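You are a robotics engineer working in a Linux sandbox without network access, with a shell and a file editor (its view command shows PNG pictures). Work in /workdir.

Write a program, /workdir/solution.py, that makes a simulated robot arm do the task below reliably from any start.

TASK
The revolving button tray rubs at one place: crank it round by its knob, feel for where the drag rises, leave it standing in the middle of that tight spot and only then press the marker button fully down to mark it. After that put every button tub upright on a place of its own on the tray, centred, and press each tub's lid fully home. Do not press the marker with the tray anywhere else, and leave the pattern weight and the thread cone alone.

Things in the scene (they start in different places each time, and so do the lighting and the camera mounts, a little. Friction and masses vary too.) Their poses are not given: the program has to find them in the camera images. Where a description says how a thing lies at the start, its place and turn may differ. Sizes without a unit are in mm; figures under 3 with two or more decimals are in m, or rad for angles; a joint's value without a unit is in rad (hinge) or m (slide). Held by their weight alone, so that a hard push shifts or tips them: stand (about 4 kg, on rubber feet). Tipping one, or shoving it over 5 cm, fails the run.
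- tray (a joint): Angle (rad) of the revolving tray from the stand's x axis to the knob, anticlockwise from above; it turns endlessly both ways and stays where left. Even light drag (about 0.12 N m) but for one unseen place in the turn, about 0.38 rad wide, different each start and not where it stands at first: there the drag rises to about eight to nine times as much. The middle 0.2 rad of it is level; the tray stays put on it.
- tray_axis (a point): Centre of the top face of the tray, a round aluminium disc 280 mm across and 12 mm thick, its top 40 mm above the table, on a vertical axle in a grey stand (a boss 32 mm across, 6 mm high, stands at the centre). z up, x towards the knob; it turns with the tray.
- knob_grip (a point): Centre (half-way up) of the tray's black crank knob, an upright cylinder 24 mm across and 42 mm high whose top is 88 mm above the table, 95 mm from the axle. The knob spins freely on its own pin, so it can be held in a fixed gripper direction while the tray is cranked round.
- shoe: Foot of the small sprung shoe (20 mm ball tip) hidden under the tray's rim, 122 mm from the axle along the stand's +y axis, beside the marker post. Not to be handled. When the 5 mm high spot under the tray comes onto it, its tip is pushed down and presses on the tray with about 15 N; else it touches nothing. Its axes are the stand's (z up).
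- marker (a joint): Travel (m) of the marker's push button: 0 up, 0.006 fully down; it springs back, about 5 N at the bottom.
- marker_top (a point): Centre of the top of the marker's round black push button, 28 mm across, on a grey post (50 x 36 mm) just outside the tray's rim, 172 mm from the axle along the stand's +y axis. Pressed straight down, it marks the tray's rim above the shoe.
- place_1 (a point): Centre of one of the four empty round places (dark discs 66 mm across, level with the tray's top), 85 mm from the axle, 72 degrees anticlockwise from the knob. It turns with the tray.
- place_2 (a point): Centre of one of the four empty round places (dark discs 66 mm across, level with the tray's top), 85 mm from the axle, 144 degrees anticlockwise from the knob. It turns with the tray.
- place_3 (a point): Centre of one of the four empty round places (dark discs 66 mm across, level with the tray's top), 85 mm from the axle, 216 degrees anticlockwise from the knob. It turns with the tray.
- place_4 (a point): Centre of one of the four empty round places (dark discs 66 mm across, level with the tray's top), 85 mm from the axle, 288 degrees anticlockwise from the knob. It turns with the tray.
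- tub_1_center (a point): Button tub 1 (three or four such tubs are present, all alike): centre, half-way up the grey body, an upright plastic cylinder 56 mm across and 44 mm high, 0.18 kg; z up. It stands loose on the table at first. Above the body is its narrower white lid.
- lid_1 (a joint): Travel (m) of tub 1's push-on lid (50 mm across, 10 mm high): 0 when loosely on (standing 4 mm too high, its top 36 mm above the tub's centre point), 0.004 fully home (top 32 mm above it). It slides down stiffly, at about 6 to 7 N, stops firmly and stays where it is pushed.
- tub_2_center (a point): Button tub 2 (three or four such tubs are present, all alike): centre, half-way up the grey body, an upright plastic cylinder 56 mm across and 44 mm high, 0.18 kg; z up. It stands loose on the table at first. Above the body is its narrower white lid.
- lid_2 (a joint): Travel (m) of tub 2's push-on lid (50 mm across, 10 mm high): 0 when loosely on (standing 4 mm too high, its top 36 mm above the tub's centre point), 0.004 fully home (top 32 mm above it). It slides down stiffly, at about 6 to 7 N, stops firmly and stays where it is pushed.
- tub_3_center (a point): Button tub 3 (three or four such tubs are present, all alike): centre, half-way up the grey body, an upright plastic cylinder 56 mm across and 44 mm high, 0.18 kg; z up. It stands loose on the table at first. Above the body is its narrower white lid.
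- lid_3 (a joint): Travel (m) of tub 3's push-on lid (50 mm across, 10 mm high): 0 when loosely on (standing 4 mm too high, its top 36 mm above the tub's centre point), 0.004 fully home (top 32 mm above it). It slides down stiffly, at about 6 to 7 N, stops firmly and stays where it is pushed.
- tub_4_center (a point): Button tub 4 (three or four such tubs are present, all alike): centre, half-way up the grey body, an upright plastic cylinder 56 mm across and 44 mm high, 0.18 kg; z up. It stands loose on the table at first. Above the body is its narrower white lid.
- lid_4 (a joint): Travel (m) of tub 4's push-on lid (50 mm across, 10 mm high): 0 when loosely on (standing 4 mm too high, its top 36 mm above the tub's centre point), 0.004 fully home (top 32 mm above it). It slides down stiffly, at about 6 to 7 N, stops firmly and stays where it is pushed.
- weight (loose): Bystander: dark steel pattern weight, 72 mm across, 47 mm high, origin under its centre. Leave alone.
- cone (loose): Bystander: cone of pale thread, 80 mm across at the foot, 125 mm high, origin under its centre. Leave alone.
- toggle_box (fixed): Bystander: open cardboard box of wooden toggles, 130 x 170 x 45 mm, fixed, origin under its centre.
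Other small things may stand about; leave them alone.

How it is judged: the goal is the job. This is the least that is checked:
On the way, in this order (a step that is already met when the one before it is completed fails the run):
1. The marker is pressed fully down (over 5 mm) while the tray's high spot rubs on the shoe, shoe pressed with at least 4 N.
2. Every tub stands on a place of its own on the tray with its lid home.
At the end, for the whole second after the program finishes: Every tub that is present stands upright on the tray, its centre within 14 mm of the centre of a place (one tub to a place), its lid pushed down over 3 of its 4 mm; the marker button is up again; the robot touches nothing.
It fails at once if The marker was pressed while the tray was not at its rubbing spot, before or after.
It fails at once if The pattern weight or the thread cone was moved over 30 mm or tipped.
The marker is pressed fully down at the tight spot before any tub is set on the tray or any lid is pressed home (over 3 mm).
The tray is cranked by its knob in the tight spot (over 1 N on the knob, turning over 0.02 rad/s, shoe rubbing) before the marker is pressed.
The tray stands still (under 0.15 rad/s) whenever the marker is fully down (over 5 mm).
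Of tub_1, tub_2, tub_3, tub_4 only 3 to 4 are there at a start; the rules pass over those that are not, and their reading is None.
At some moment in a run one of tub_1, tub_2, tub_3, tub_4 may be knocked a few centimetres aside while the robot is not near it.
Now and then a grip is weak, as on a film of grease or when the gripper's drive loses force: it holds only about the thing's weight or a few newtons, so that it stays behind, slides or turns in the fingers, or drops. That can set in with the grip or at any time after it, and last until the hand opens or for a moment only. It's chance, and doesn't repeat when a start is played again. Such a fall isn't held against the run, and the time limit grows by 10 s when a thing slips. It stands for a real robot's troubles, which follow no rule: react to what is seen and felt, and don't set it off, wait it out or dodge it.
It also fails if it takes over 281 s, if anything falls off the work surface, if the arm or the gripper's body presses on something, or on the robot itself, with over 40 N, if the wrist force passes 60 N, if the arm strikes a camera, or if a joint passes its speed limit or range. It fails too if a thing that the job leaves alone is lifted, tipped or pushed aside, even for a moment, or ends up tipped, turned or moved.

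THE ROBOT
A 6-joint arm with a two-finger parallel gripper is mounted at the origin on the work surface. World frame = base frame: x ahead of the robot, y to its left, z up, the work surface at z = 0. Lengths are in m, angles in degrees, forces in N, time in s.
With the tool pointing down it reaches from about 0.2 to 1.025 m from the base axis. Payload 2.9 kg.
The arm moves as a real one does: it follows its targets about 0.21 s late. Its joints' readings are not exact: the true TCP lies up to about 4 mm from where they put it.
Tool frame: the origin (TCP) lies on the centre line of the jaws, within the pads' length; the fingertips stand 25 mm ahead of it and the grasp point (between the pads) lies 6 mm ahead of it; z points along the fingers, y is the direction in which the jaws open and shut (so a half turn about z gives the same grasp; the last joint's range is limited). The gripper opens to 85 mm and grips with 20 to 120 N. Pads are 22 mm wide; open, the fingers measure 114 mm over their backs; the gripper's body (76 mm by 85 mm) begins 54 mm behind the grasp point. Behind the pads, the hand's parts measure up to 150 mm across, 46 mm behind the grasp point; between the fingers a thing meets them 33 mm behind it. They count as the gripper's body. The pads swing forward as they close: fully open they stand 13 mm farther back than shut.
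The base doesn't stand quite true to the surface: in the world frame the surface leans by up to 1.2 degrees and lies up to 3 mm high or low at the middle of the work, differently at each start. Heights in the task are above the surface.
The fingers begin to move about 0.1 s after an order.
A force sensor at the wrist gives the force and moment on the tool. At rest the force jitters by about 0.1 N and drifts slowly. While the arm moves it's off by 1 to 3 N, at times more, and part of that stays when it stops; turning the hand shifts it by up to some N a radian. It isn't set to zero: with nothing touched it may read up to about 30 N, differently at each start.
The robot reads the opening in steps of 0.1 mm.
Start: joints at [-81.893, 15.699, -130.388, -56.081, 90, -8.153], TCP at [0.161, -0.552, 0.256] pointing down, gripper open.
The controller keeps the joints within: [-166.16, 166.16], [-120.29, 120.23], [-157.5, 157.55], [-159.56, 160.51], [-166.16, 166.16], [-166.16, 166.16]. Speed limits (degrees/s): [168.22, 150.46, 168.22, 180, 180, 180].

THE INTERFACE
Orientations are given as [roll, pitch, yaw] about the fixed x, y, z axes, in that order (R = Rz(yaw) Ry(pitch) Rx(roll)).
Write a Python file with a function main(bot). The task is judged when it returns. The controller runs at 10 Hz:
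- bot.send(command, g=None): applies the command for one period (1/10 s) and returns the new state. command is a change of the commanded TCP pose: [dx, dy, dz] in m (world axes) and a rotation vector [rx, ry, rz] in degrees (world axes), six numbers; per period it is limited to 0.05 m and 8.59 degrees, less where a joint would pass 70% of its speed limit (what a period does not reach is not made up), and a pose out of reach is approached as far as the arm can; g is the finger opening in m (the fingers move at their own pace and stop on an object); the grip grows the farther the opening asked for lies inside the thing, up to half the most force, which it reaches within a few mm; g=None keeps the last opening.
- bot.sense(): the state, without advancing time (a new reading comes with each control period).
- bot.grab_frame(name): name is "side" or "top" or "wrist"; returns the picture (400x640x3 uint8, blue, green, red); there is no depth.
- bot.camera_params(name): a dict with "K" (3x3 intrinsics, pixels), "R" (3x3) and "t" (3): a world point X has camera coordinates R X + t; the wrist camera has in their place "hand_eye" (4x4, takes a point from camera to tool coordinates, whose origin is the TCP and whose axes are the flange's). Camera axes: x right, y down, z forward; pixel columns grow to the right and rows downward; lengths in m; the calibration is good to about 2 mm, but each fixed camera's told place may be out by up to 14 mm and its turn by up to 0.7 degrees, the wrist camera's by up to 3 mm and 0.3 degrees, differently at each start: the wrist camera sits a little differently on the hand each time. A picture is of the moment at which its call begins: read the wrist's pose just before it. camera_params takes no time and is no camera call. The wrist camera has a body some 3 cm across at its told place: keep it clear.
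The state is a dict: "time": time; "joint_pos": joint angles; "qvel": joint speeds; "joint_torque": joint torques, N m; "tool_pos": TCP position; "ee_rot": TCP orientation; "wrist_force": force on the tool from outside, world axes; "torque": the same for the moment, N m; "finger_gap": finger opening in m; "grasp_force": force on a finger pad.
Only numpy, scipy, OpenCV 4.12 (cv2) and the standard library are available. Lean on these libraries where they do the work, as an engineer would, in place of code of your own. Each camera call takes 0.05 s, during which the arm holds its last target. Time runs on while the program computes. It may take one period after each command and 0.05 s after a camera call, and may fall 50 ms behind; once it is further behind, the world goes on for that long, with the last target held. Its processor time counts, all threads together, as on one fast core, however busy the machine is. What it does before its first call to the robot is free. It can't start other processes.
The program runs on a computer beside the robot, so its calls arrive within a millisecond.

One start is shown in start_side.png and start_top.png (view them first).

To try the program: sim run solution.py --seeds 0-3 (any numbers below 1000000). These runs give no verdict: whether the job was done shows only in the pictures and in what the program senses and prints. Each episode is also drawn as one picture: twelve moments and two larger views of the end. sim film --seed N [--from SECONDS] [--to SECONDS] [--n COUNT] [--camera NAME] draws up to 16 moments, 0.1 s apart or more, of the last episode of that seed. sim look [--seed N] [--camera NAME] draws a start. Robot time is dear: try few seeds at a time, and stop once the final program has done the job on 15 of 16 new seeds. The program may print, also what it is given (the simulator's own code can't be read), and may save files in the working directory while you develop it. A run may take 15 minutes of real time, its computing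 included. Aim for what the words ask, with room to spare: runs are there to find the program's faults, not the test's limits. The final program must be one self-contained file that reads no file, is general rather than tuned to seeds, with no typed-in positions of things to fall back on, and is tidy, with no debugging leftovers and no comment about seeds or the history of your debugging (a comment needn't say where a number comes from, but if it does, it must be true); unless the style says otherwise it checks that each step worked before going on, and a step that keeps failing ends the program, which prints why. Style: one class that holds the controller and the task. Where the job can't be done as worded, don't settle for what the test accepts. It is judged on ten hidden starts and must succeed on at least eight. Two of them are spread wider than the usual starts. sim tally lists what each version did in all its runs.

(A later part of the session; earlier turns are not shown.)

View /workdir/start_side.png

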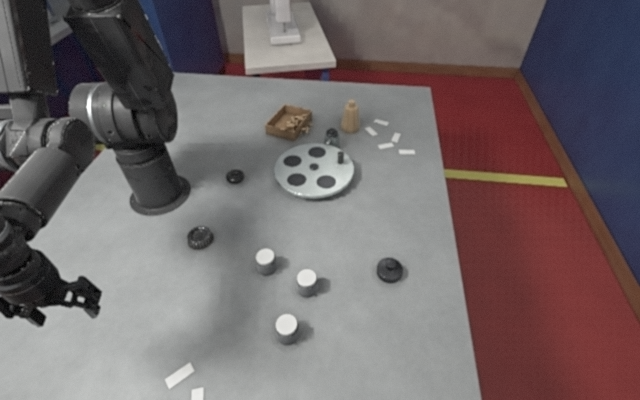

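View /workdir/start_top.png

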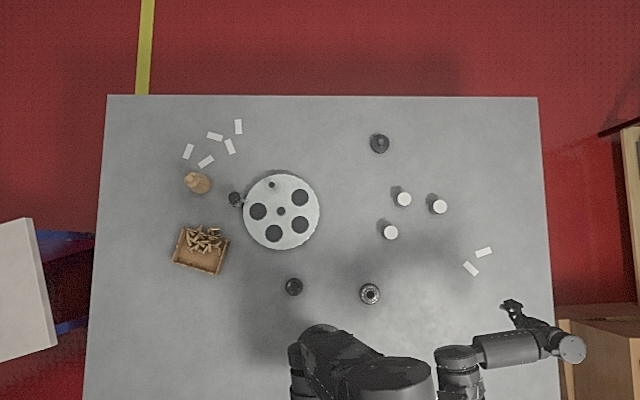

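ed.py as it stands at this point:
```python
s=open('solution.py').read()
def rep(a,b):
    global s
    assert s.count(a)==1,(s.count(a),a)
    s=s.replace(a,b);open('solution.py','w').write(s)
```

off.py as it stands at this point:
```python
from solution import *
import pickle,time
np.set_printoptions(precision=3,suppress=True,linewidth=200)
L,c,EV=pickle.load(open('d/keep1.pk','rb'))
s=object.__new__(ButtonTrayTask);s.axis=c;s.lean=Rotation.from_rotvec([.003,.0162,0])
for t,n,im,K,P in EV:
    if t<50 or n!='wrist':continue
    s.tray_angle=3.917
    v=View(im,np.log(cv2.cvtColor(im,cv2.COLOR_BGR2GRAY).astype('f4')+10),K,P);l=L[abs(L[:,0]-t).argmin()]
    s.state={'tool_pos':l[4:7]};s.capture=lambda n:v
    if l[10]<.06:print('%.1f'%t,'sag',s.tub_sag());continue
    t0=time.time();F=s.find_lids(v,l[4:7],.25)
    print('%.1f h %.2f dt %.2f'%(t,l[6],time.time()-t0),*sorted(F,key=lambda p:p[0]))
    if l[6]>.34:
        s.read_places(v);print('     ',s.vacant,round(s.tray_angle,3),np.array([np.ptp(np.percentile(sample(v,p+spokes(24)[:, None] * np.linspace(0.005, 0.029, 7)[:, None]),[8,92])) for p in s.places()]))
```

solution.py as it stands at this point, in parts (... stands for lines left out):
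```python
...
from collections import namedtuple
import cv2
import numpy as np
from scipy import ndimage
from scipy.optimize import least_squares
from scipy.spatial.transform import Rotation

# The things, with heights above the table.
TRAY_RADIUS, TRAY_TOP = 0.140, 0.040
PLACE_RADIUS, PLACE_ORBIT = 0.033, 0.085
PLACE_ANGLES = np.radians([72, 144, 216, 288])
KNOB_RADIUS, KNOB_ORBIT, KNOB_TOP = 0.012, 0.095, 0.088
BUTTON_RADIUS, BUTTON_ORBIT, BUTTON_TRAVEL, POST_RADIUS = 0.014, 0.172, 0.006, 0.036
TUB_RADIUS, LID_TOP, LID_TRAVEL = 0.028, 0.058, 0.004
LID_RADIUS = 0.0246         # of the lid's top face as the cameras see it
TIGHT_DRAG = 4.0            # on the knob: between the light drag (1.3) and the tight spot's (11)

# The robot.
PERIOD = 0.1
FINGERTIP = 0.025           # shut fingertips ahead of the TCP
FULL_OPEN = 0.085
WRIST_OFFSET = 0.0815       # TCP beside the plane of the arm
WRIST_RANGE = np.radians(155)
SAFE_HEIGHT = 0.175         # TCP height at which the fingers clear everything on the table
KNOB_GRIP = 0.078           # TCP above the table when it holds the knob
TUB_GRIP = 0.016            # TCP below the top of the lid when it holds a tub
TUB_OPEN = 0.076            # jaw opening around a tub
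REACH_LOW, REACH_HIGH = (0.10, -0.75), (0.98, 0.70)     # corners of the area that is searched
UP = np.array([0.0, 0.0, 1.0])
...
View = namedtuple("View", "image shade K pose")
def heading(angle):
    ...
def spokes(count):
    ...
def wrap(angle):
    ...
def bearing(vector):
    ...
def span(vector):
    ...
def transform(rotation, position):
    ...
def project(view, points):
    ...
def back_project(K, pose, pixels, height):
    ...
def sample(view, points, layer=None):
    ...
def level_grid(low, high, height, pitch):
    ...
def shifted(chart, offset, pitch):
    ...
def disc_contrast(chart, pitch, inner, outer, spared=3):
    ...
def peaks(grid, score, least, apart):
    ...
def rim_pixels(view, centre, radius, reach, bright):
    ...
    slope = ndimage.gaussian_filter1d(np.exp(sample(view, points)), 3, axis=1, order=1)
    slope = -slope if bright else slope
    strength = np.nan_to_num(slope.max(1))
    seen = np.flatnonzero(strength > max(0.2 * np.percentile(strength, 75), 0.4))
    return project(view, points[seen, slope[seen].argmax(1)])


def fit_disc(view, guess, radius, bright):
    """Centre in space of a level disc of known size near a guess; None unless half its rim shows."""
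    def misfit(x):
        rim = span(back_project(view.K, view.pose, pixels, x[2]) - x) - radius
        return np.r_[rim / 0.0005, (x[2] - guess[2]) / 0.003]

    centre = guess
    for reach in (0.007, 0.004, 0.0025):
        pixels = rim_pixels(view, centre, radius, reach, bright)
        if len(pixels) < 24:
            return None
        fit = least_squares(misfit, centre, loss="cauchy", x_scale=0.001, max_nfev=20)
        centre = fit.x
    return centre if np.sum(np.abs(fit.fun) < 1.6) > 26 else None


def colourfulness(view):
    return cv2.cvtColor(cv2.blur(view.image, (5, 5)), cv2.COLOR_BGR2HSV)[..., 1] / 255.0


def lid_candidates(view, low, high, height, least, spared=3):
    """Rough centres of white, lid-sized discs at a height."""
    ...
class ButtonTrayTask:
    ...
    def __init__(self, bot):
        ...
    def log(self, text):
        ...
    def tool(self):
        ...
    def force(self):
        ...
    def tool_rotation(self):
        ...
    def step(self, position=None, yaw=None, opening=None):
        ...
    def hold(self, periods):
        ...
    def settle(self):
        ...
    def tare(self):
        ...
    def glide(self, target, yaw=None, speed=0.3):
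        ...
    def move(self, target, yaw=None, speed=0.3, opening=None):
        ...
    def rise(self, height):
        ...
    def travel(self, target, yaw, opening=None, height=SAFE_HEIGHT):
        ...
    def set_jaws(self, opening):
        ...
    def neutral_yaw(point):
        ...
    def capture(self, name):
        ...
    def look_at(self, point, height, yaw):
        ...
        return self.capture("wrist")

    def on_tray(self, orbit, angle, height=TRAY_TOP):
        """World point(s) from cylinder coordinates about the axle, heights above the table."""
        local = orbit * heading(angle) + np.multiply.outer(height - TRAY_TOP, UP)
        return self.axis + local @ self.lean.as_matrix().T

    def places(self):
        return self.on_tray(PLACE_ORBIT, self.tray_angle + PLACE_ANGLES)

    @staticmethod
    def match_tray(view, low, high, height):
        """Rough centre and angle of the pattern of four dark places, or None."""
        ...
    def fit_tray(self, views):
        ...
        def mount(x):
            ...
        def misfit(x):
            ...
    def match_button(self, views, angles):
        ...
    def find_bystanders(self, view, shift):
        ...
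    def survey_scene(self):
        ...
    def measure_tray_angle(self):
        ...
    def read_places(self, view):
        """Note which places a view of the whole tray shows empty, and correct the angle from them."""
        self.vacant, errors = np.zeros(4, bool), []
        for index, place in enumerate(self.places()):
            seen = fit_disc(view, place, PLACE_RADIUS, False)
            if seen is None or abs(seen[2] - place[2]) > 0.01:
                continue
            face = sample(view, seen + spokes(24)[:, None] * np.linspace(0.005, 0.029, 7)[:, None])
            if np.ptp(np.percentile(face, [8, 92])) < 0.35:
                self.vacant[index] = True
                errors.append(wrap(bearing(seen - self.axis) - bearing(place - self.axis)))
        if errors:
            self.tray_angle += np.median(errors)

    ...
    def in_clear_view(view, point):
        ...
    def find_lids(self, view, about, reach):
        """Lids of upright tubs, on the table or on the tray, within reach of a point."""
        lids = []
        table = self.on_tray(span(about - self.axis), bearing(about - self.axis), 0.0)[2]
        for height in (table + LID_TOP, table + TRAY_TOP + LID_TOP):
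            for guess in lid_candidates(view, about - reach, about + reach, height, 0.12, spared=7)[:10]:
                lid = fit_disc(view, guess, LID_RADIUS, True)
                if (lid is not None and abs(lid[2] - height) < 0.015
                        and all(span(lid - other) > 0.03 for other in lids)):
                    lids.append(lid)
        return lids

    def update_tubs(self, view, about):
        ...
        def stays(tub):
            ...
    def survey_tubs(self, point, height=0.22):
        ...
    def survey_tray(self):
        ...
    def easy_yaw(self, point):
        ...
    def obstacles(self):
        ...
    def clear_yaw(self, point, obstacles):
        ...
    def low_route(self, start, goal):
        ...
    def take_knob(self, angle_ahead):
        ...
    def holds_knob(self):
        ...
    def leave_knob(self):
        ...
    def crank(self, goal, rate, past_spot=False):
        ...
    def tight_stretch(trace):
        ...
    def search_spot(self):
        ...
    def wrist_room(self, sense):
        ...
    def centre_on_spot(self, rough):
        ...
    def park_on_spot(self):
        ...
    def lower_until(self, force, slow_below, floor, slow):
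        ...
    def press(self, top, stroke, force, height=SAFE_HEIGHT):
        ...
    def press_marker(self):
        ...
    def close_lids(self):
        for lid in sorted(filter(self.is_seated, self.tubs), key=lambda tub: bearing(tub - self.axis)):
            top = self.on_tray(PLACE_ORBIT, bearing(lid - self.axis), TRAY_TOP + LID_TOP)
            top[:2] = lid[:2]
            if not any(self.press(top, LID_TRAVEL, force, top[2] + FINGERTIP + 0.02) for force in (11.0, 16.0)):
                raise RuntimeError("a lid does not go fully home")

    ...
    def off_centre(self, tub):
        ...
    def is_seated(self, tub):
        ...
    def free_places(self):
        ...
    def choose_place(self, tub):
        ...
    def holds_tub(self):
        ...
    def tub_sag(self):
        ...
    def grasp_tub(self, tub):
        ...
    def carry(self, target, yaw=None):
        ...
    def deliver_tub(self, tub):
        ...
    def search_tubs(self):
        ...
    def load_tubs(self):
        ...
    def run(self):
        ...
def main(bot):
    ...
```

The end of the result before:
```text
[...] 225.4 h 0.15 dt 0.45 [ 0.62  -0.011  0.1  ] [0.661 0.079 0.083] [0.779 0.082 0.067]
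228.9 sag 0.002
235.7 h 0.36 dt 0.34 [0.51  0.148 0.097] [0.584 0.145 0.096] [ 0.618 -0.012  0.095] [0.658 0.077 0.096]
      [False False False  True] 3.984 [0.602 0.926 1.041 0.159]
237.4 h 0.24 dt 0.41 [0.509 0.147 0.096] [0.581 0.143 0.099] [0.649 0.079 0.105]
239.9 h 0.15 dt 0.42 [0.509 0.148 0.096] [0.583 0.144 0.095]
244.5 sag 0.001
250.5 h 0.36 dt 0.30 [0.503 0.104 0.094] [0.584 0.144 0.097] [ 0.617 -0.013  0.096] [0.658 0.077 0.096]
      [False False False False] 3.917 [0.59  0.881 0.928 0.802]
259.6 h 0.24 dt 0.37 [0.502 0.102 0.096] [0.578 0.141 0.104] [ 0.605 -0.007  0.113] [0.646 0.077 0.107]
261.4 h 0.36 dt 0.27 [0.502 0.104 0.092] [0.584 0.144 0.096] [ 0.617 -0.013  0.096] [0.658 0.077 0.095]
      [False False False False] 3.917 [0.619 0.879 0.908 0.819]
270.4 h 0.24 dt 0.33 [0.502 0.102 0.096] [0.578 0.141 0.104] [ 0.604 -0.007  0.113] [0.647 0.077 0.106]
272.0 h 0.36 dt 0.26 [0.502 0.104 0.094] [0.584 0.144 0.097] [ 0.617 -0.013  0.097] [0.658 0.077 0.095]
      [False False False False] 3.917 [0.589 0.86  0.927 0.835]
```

```bash
cd /workdir; cat >> ed.py <<'E'
def between(a,b,new):
    i=s.index(a);j=s.index(b,i);rep(s[i:j],new)
E
python3 - <<'E'
from ed import rep,between
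between('def fit_disc','def colourfulness','''def fit_disc(view, guess, radius, bright, thickness=0.0):
    """Centre of a level disc near a guess and at its height; None unless over half its rim shows.

    On the side that faces the camera the outline of a thick disc may be its upper or its lower edge.
    """
    centre = guess
    for reach in (0.009, 0.006):
        pixels = rim_pixels(view, centre, radius, reach, bright)
        if len(pixels) < 24:
            return None
        upper, lower = (back_project(view.K, view.pose, pixels, guess[2] - d) for d in (0.0, thickness))
        facing = (upper - centre) @ (view.pose[:3, 3] - centre) > 0
        for half, pitch in ((reach, 0.001), (0.0012, 0.0002)):
            trials = level_grid(centre - half, centre + half, guess[2], pitch).reshape(-1, 1, 3)
            misses = np.abs(span(upper - trials) - radius)
            misses[:, facing] = np.minimum(misses, np.abs(span(lower - trials) - radius))[:, facing]
            best = np.sum(np.minimum(misses, 0.0015) ** 2, axis=1).argmin()
            centre = trials[best, 0]
    return centre if np.sum(misses[best] < 0.001) > 28 else None


''')
rep("if seen is None or abs(seen[2] - place[2]) > 0.01:","if seen is None:")
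rep("TUB_RADIUS, LID_TOP, LID_TRAVEL = 0.028, 0.058, 0.004","TUB_RADIUS, LID_TOP, LID_THICKNESS, LID_TRAVEL = 0.028, 0.058, 0.010, 0.004")
between('''        table = self.on_tray''','        return lids','''        for height, nearest, farthest in ((TRAY_TOP + LID_TOP, 0.0, TRAY_RADIUS),
                                          (LID_TOP, TRAY_RADIUS + 0.02, np.inf)):
            level = self.at_height(about, height)[2]
            for guess in lid_candidates(view, about - reach, about + reach, level, 0.1, spared=7)[:14]:
                lid = fit_disc(view, self.at_height(guess, height), LID_RADIUS, True, LID_THICKNESS)
                if (lid is not None and nearest <= span(lid - self.axis) < farthest
                        and all(span(lid - other) > 0.04 for other in lids)):
                    lids.append(lid)
''')
rep('''    def places(self):''','''    def at_height(self, point, height):
        """The point moved up or down to a height above the leaning table."""
        offset = point - self.axis
        return np.r_[point[:2], self.on_tray(span(offset), bearing(offset), height)[2]]

    def places(self):''')
rep('''            top = self.on_tray(PLACE_ORBIT, bearing(lid - self.axis), TRAY_TOP + LID_TOP)
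            top[:2] = lid[:2]
            if not any(self.press(top, LID_TRAVEL, force, top[2] +''','''            if not any(self.press(lid, LID_TRAVEL, force, lid[2] +''')
E
python3 off.py | grep -v sag
```

```text
51.6 h 0.23 dt 0.19 [ 0.663 -0.086  0.056]
65.3 h 0.24 dt 0.13 [ 0.476 -0.286  0.058] [ 0.508 -0.126  0.058]
69.0 h 0.11 dt 0.15 [ 0.477 -0.286  0.058] [ 0.508 -0.127  0.058]
80.7 h 0.36 dt 0.15 [0.586 0.149 0.097]
      [ True  True False  True] 3.919 [0.054 0.083 1.074 0.112]
82.4 h 0.24 dt 0.18 [0.586 0.149 0.097]
84.4 h 0.15 dt 0.18 [0.586 0.149 0.097]
95.7 h 0.36 dt 0.14 [0.59  0.143 0.097]
      [ True  True False  True] 3.914 [0.058 0.088 0.967 0.112]
97.4 h 0.24 dt 0.19 [ 0.477 -0.285  0.058] [ 0.665 -0.086  0.056]
99.6 h 0.10 dt 0.11 [ 0.665 -0.087  0.056]
111.3 h 0.36 dt 0.14 [0.505 0.105 0.099] [0.59  0.143 0.097]
      [ True  True False False] 3.915 [0.064 0.087 0.89  0.81 ]
113.8 h 0.24 dt 0.16 [ 0.477 -0.287  0.058]
116.2 h 0.11 dt 0.09 [ 0.477 -0.287  0.058]
129.5 h 0.36 dt 0.16 [0.59  0.143 0.097] [0.66  0.077 0.096]
      [ True False False False] 3.915 [0.058 0.952 0.863 0.828]
131.1 h 0.24 dt 0.18 [0.59  0.143 0.097] [0.661 0.077 0.096]
133.0 h 0.14 dt 0.17 [0.506 0.105 0.099] [0.661 0.077 0.096]
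144.7 h 0.36 dt 0.14 [0.59  0.143 0.097] [0.659 0.071 0.096]
      [ True False False False] 3.915 [0.066 0.827 0.878 0.822]
147.7 h 0.24 dt 0.16 [ 0.535 -0.423  0.057]
149.9 h 0.11 dt 0.08 [ 0.535 -0.423  0.057]
165.3 h 0.36 dt 0.16 [0.512 0.149 0.099] [0.546 0.097 0.098] [0.586 0.144 0.097] [0.658 0.075 0.096]
      [ True False False  True] 3.963 [0.06  0.86  0.91  0.167]
166.8 h 0.24 dt 0.19 [0.512 0.148 0.099] [0.545 0.096 0.098] [0.585 0.143 0.097] [0.656 0.075 0.096]
168.8 h 0.15 dt 0.18 [0.512 0.148 0.099] [0.546 0.096 0.098] [0.585 0.142 0.097] [0.656 0.074 0.096]
179.1 h 0.36 dt 0.17 [0.512 0.149 0.099] [0.585 0.144 0.097] [ 0.619 -0.007  0.097] [0.658 0.076 0.096]
      [False False False  True] 3.959 [0.719 0.866 1.048 0.156]
180.7 h 0.24 dt 0.23 [0.513 0.148 0.099] [0.586 0.143 0.097] [ 0.62  -0.008  0.096] [0.659 0.075 0.096]
182.8 h 0.15 dt 0.18 [ 0.62  -0.009  0.096]
191.8 h 0.36 dt 0.17 [0.512 0.148 0.099] [0.585 0.144 0.098] [ 0.62  -0.007  0.097] [0.658 0.076 0.096]
      [False False False  True] 3.966 [0.747 0.841 1.044 0.162]
193.3 h 0.24 dt 0.19 [0.512 0.148 0.099] [0.585 0.143 0.098] [ 0.621 -0.007  0.096] [0.659 0.076 0.096]
195.4 h 0.15 dt 0.19 [ 0.621 -0.008  0.096]
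209.7 h 0.30 dt 0.17 [0.512 0.148 0.099] [0.585 0.144 0.098] [ 0.621 -0.008  0.096] [0.659 0.076 0.096]
210.9 h 0.24 dt 0.19 [0.512 0.148 0.099] [0.585 0.143 0.097] [ 0.62  -0.009  0.096] [0.659 0.076 0.096]
212.9 h 0.14 dt 0.18 [ 0.621 -0.009  0.096]
221.9 h 0.36 dt 0.18 [0.511 0.148 0.099] [0.584 0.144 0.097] [ 0.62  -0.007  0.097] [0.658 0.077 0.096]
      [False False False  True] 3.977 [0.707 0.878 1.048 0.143]
223.5 h 0.24 dt 0.18 [0.511 0.147 0.099] [0.584 0.143 0.098] [ 0.62  -0.007  0.096] [0.659 0.076 0.096]
225.4 h 0.15 dt 0.17 [ 0.621 -0.008  0.096]
235.7 h 0.36 dt 0.15 [0.51  0.147 0.099] [0.584 0.144 0.097] [ 0.618 -0.012  0.097] [0.658 0.077 0.096]
      [False False False  True] 3.984 [0.605 0.93  1.037 0.159]
237.4 h 0.24 dt 0.17 [0.509 0.147 0.099] [0.581 0.143 0.098] [0.656 0.078 0.096]
239.9 h 0.15 dt 0.16 [0.51  0.147 0.099] [0.583 0.143 0.097]
250.5 h 0.36 dt 0.16 [0.503 0.103 0.099] [0.584 0.144 0.097] [ 0.617 -0.013  0.097] [0.657 0.077 0.096]
      [False False False False] 3.917 [0.59  0.881 0.928 0.802]
259.6 h 0.24 dt 0.19 [0.501 0.102 0.099] [0.583 0.143 0.098] [0.656 0.077 0.096]
261.4 h 0.36 dt 0.17 [0.503 0.103 0.099] [0.584 0.144 0.097] [ 0.617 -0.013  0.097] [0.658 0.077 0.096]
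      [False False False False] 3.917 [0.619 0.879 0.908 0.819]
270.4 h 0.24 dt 0.19 [0.501 0.102 0.099] [0.583 0.143 0.098] [0.656 0.077 0.096]
272.0 h 0.36 dt 0.15 [0.503 0.103 0.099] [0.584 0.144 0.097] [ 0.617 -0.013  0.097] [0.658 0.077 0.096]
      [False False False False] 3.917 [0.589 0.86  0.927 0.835]
```

```bash
cd /workdir; cat > off2.py <<'E'
exec(open('off.py').read().split('for t,n')[0])
for T,g in((129.5,[.505,.105,.099]),(144.7,[.505,.105,.099]),(195.4,[.659,.076,.096])):
    t,n,im,K,P=min(EV,key=lambda e:abs(e[0]-T));g=np.array(g)
    v=View(im,np.log(cv2.cvtColor(im,cv2.COLOR_BGR2GRAY).astype('f4')+10),K,P)
    C=np.array(lid_candidates(v,c-.25,c+.25,.098,.1,7));print(span(C-g),project(v,g),len(rim_pixels(v,g,LID_RADIUS,.009,True)),fit_disc(v,g,LID_RADIUS,True,.01))
    px=rim_pixels(v,g,LID_RADIUS,.006,True)
    for d in (0,.01):print(((span(back_project(K,P,px,g[2]-d)-g)-LID_RADIUS)*1e3).round(1))
E
python3 off2.py
```

```text
[0.153 0.096 0.333 0.143 0.124 0.005 0.057 0.167 0.193 0.093 0.179 0.284 0.046] [356.931 186.581] 35 None
[ 0.8  0.5  0.5  0.3  0.  -0.2 -0.5  3.  -2.  -1.2 -0.8 -0.8 -0.8 -1.  -1.  -1.3 -0.7 -0.5 -1.3 -1.  -0.8 -1.   2.   1.8  1.5  1.3 -0.5  0.2  0.5  0.2]
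[-0.   0.1  0.6  0.8  0.9  1.1  1.3  6.1 -0.4 -0.   0.  -0.4 -0.8 -1.5 -1.9 -2.6 -2.4 -2.5 -3.5 -3.4 -3.3 -3.7 -0.6 -0.8 -1.  -1.1 -2.6 -1.6 -1.  -0.9]
[0.16  0.093 0.189 0.319 0.154 0.005 0.167 0.181 0.226 0.057 0.093 0.124] [353.843 190.845] 37 None
[ 0.7  0.5  0.5  0.5  0.3 -0.2 -0.5 -0.5  2.2  4.7  3.  -1.5 -1.  -0.5 -1.  -1.  -1.  -1.3 -1.  -1.  -1.5 -0.8 -1.  -1.   1.8  2.   2.   1.8 -0.3  0.   0.5  0.3]
[-0.1  0.   0.5  0.9  1.1  1.   1.2  1.6  5.5  7.7  4.8 -0.2 -0.1 -0.  -1.  -1.4 -1.9 -2.5 -2.6 -3.  -3.8 -3.2 -3.6 -3.7 -1.  -0.7 -0.6 -0.7 -2.5 -2.  -1.1 -1. ]
[0.041 0.005 0.156 0.094 0.136 0.173 0.052 0.062 0.101 0.087 0.159 0.142 0.198] [258.267 368.023] 37 None
[ 4.5 -1.2 -5.  -4.5 -1.5  4.  -2.7 -5.  -1.  -0.5 -0.   1.   2.   3.2  4.5  0.3  0.5  0.5  1.   1.   0.7  1.   1.   1.2  1.   1.2  0.7  0.7  1.   0.2  0.2 -0.3 -0.3 -0.3]
[13.5  8.4  5.2  3.7  5.8 10.3  2.4 -1.   1.5  0.7 -0.2 -0.6 -1.  -1.1 -1.  -6.4 -7.1 -7.9 -7.9 -8.1 -8.2 -7.6 -6.9 -5.8 -5.  -3.6 -2.8 -1.4  0.2  0.9  2.2  3.1  4.3  5.5]
```

```bash
cd /workdir; python3 - <<'E'
from ed import rep,between
rep("    return centre if np.sum(misses[best] < 0.001) > 28 else None","    pixel = np.linalg.norm(centre - view.pose[:3, 3]) / view.K[0, 0]\n    return centre if np.sum(misses[best] < max(0.001, pixel)) > 26 else None")
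E
python3 off.py | grep -E '^(113|129|144|65|97|225)'; cat solution.py dbg_tail.py > dbg.py; time sim run dbg.py --seeds 1-4
```

```text
65.3 h 0.24 dt 0.14 [ 0.476 -0.286  0.058] [ 0.508 -0.126  0.058]
97.4 h 0.24 dt 0.17 [ 0.477 -0.285  0.058] [ 0.665 -0.086  0.056]
113.8 h 0.24 dt 0.18 [ 0.477 -0.287  0.058] [ 0.534 -0.423  0.057]
129.5 h 0.36 dt 0.15 [0.505 0.106 0.099] [0.59  0.143 0.097] [0.66  0.077 0.096]
144.7 h 0.36 dt 0.15 [0.505 0.106 0.099] [0.59  0.143 0.097] [0.659 0.071 0.096]
225.4 h 0.15 dt 0.18 [ 0.621 -0.008  0.096]
seed 1: ran (147.22 s, 1.07 s of it while the program computed)
  peaks (forces smoothed over 0.04 s; joint_speed as a share of its limit): {'wrist_N': 24.61, 'joint_speed': 0.47}
  printed:
    [  9.2 s] tray at [0.575  0.0593 0.0394] (misfit 0.16 mm), marker at [0.5018 0.2145 0.088 ] (contrast 0.128), 4 tubs
    [ 14.8 s]    take_knob  -> True gap 0.0239 gf 2.7
    [ 21.7 s]    search_spot  -> None gap 0.0239 gf 2.9
    [ 31.4 s]    take_knob  -> True gap 0.0239 gf 3.3
    [ 36.3 s]    search_spot  -> 3.8737977685664546 gap 0.0239 gf 4.0
    [ 41.5 s] drag of 8.0 N from 3.760 to 4.062 rad
    [ 46.2 s] drag of 8.8 N from 3.718 to 4.033 rad
    [ 51.7 s] tight spot's middle at 3.893 rad, tray left at 3.918 rad
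    [ 60.9 s] pressed: travel felt 6.7 mm, 5.8 mm below the top as seen, 13.6 N
    [ 70.4 s]    grasp_tub (array([ 0.508 , -0.1261,  0.0582]),) -> True gap 0.0544 gf 61.0
    [ 70.4 s]    low_route  -> [array([ 0.5785, -0.0364,  0.    ]), array([0.5891, 0.1432, 0.0394])] gap 0.0544 gf 61.0
    [ 73.6 s]    tub_sag  -> 0.0 gap 0.0543 gf 63.3
    [ 81.0 s] tub set down; the tubs on the tray are [0.9] mm off centre
    [ 87.3 s]    grasp_tub (array([ 0.6648, -0.0865,  0.0555]),) -> True gap 0.0544 gf 60.6
    [ 87.3 s]    low_route  -> [array([0.5672, 0.036 , 0.    ]), array([0.4995, 0.0985, 0.0408])] gap 0.0544 gf 60.6
    [ 90.2 s]    tub_sag  -> 0.006000000000000001 gap 0.0540 gf 64.0
    [ 97.5 s] tub set down; the tubs on the tray are [0.9, 1.2] mm off centre
    [104.8 s]    grasp_tub (array([ 0.4768, -0.2869,  0.0584]),) -> True gap 0.0544 gf 60.4
    [104.8 s]    low_route  -> [array([ 0.6429, -0.2424,  0.    ]), array([0.659, 0.072, 0.038])] gap 0.0544 gf 60.4
    [109.4 s]    tub_sag  -> 0.001 gap 0.0543 gf 63.4
    [117.2 s] tub set down; the tubs on the tray are [1.3, 0.9, 1.7] mm off centre
    [124.9 s]    grasp_tub (array([ 0.535 , -0.4229,  0.0572]),) -> True gap 0.0544 gf 60.7
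    [124.9 s]    low_route  -> [array([ 0.649 , -0.1748,  0.    ]), array([ 0.613 , -0.0167,  0.0386])] gap 0.0544 gf 60.7
    [129.1 s]    tub_sag  -> 0.0 gap 0.0544 gf 63.3
    [136.6 s] tub set down; the tubs on the tray are [1.2, 1.4, 0.8, 1.7] mm off centre
    [145.5 s] stopped: the arm does not reach [ 0.296 -0.155  0.22 ]
    d/r_35812.pk
seed 2: ran (175.71 s, 0.71 s of it while the program computed)
  peaks (forces smoothed over 0.04 s; joint_speed as a share of its limit): {'wrist_N': 23.9, 'joint_speed': 0.43}
  printed:
    [  9.1 s] tray at [0.5888 0.0824 0.0391] (misfit 0.18 mm), marker at [0.6446 0.2443 0.0859] (contrast 0.096), 4 tubs
    [ 14.7 s]    take_knob  -> True gap 0.0243 gf 1.7
    [ 21.6 s]    search_spot  -> 1.9174043186994103 gap 0.0243 gf 3.0
    [ 27.0 s] drag of 9.0 N from 1.801 to 2.111 rad
    [ 31.8 s] drag of 8.4 N from 1.771 to 2.062 rad
    [ 37.3 s] tight spot's middle at 1.936 rad, tray left at 1.935 rad
    [ 44.7 s] pressed: travel felt 6.4 mm, 1.5 mm below the top as seen, 11.9 N
    [ 53.0 s]    grasp_tub (array([ 0.593 , -0.12  ,  0.0538]),) -> True gap 0.0545 gf 59.8
    [ 53.0 s]    low_route  -> [array([0.655 , 0.1358, 0.0402])] gap 0.0545 gf 59.8
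    [ 55.8 s]    tub_sag  -> 0.003 gap 0.0544 gf 63.5
    [ 64.2 s] tub set down; the tubs on the tray are [23.8] mm off centre
    [ 70.5 s]    grasp_tub (array([0.64  , 0.1548, 0.0984]),) -> True gap 0.0544 gf 61.1
    [ 70.5 s]    low_route  -> [array([0.6548, 0.1359, 0.0402])] gap 0.0544 gf 61.1
    [ 72.0 s]    tub_sag  -> 0.001 gap 0.0544 gf 63.4
    [ 79.5 s] tub set down; the tubs on the tray are [1.1] mm off centre
    [ 87.0 s]    grasp_tub (array([ 0.4252, -0.212 ,  0.0516]),) -> True gap 0.0545 gf 60.5
    [ 87.0 s]    low_route  -> [array([ 0.4975, -0.1031,  0.    ]), array([0.6599, 0.0358, 0.0386])] gap 0.0545 gf 60.5
    [ 90.6 s]    tub_sag  -> 0.003 gap 0.0544 gf 63.5
    [ 99.2 s] tub set down; the tubs on the tray are [1.2, 1.3] mm off centre
    [106.9 s]    grasp_tub (array([ 0.5718, -0.43  ,  0.0487]),) -> True gap 0.0545 gf 60.6
    [106.9 s]    low_route  -> None gap 0.0545 gf 60.6
    [112.0 s]    tub_sag  -> 0.002 gap 0.0544 gf 63.3
    [121.7 s] tub set down; the tubs on the tray are [1.8, 1.6, 3.1] mm off centre
    [129.6 s]    grasp_tub (array([ 0.4586, -0.4404,  0.048 ]),) -> True gap 0.0545 gf 60.3
    [129.6 s]    low_route  -> None gap 0.0545 gf 60.3
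    [134.4 s]    tub_sag  -> 0.0 gap 0.0547 gf 48.0
    [143.5 s] tub set down; the tubs on the tray are [0.8, 2.8, 2.4, 1.6] mm off centre
    [150.3 s] pressed: travel felt 4.0 mm, 1.7 mm below the top as seen, 14.1 N
    [157.2 s] pressed: travel felt 4.4 mm, 1.8 mm below the top as seen, 15.4 N
    [164.7 s] pressed: travel felt 4.1 mm, 2.0 mm below the top as seen, 13.8 N
    [171.7 s] pressed: travel felt 4.5 mm, 2.1 mm below the top as seen, 13.1 N
    [174.3 s] done: tight spot marked, 4 tubs centred on their places, lids home
    d/r_6876.pk
seed 3: stopped at 110.64 s: the force at the wrist passed 60 N (110.64 s, 0.61 s of it while the program computed)
  peaks (forces smoothed over 0.04 s; joint_speed as a share of its limit): {'wrist_N': 64.66, 'joint_speed': 0.48}
  printed:
    [  8.9 s] tray at [0.5393 0.0765 0.038 ] (misfit 0.17 mm), marker at [0.5189 0.247  0.0844] (contrast 0.097), 4 tubs
    [ 15.3 s]    take_knob  -> True gap 0.0241 gf 3.3
    [ 24.1 s]    search_spot  -> None gap 0.0241 gf 2.2
    [ 33.6 s]    take_knob  -> True gap 0.0243 gf 1.8
    [ 37.4 s]    search_spot  -> 3.5112678459681543 gap 0.0243 gf 0.7
    [ 42.6 s] drag of 8.3 N from 3.401 to 3.689 rad
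    [ 47.3 s] drag of 8.3 N from 3.365 to 3.653 rad
    [ 52.8 s] tight spot's middle at 3.527 rad, tray left at 3.529 rad
    [ 61.2 s] pressed: travel felt 6.7 mm, 4.8 mm below the top as seen, 14.0 N
    [ 69.7 s]    grasp_tub (array([ 0.5177, -0.1359,  0.054 ]),) -> True gap 0.0544 gf 60.0
    [ 69.7 s]    low_route  -> [array([0.5841, 0.1487, 0.0395])] gap 0.0544 gf 60.0
    [ 72.7 s]    tub_sag  -> 0.0 gap 0.0543 gf 63.2
    [ 80.1 s] tub set down; the tubs on the tray are [2.0] mm off centre
    [ 86.5 s]    grasp_tub (array([ 0.6019, -0.1417,  0.0556]),) -> True gap 0.0542 gf 65.2
    [ 86.5 s]    low_route  -> [array([0.5431, 0.0148, 0.    ]), array([0.4844, 0.1414, 0.0375])] gap 0.0542 gf 65.2
    [ 89.7 s]    tub_sag  -> 0.0 gap 0.0542 gf 65.5
    [ 97.2 s] tub set down; the tubs on the tray are [2.2, 2.0] mm off centre
    [104.7 s]    grasp_tub (array([ 0.5295, -0.2935,  0.0531]),) -> True gap 0.0554 gf 16.7
    [104.7 s]    low_route  -> None gap 0.0554 gf 16.7
    [109.3 s]    tub_sag  -> 0.011 gap 0.0541 gf 64.3
seed 4: ran (148.85 s, 0.8 s of it while the program computed)
  peaks (forces smoothed over 0.04 s; joint_speed as a share of its limit): {'wrist_N': 19.29, 'joint_speed': 0.49}
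  printed:
    [  9.4 s] tray at [0.5733 0.1646 0.0392] (misfit 0.20 mm), marker at [0.6313 0.3267 0.0855] (contrast 0.089), 3 tubs
    [ 15.6 s]    take_knob  -> True gap 0.0239 gf 2.2
    [ 24.1 s]    search_spot  -> None gap 0.0239 gf 2.0
    [ 33.6 s]    take_knob  -> True gap 0.0239 gf 2.8
    [ 36.2 s]    search_spot  -> 3.2665848789397707 gap 0.0239 gf 2.6
    [ 41.4 s] drag of 7.6 N from 3.167 to 3.462 rad
    [ 46.1 s] drag of 8.0 N from 3.135 to 3.421 rad
    [ 51.4 s] tight spot's middle at 3.296 rad, tray left at 3.299 rad
    [ 59.6 s] pressed: travel felt 6.3 mm, 2.9 mm below the top as seen, 12.4 N
    [ 67.9 s]    grasp_tub (array([ 0.5603, -0.1352,  0.0574]),) -> True gap 0.0545 gf 61.1
    [ 67.9 s]    low_route  -> [array([0.5625, 0.1125, 0.    ]), array([0.5347, 0.2403, 0.0396])] gap 0.0545 gf 61.1
    [ 71.7 s]    tub_sag  -> 0.006000000000000001 gap 0.0545 gf 63.4
    [ 81.4 s] tub set down; the tubs on the tray are [1.4] mm off centre
    [ 92.3 s]    grasp_tub (array([ 0.5585, -0.2868,  0.0575]),) -> True gap 0.0546 gf 61.1
    [ 92.3 s]    low_route  -> [array([0.6492, 0.1262, 0.0384])] gap 0.0546 gf 61.1
    [ 96.3 s]    tub_sag  -> 0.0 gap 0.0545 gf 63.4
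    [104.0 s] tub set down; the tubs on the tray are [1.1, 1.1] mm off centre
    [112.1 s]    grasp_tub (array([ 0.3979, -0.3058,  0.0593]),) -> True gap 0.0546 gf 61.3
    [112.1 s]    low_route  -> [array([0.5602, 0.0806, 0.0394])] gap 0.0546 gf 61.3
    [116.2 s]    tub_sag  -> 0.004 gap 0.0545 gf 63.4
    [125.2 s] tub set down; the tubs on the tray are [1.8, 1.5, 1.7] mm off centre
    [131.9 s] pressed: travel felt 4.0 mm, 0.0 mm below the top as seen, 16.0 N
    [138.7 s] pressed: travel felt 3.8 mm, 0.4 mm below the top as seen, 14.6 N
    [145.1 s] pressed: travel felt 3.5 mm, 0.5 mm below the top as seen, 14.0 N
    [147.4 s] done: tight spot marked, 3 tubs centred on their places, lids home
    d/r_17615.pk
seed 1 drawn, picture: /workdir/pics/film_11_1.png
seed 2 drawn, picture: /workdir/pics/film_11_2.png
seed 3 drawn, picture: /workdir/pics/film_11_3.png
seed 4 drawn, picture: /workdir/pics/film_11_4.png
4 run

real	4m8.910s
user	0m0.056s
sys	0m0.008s
```

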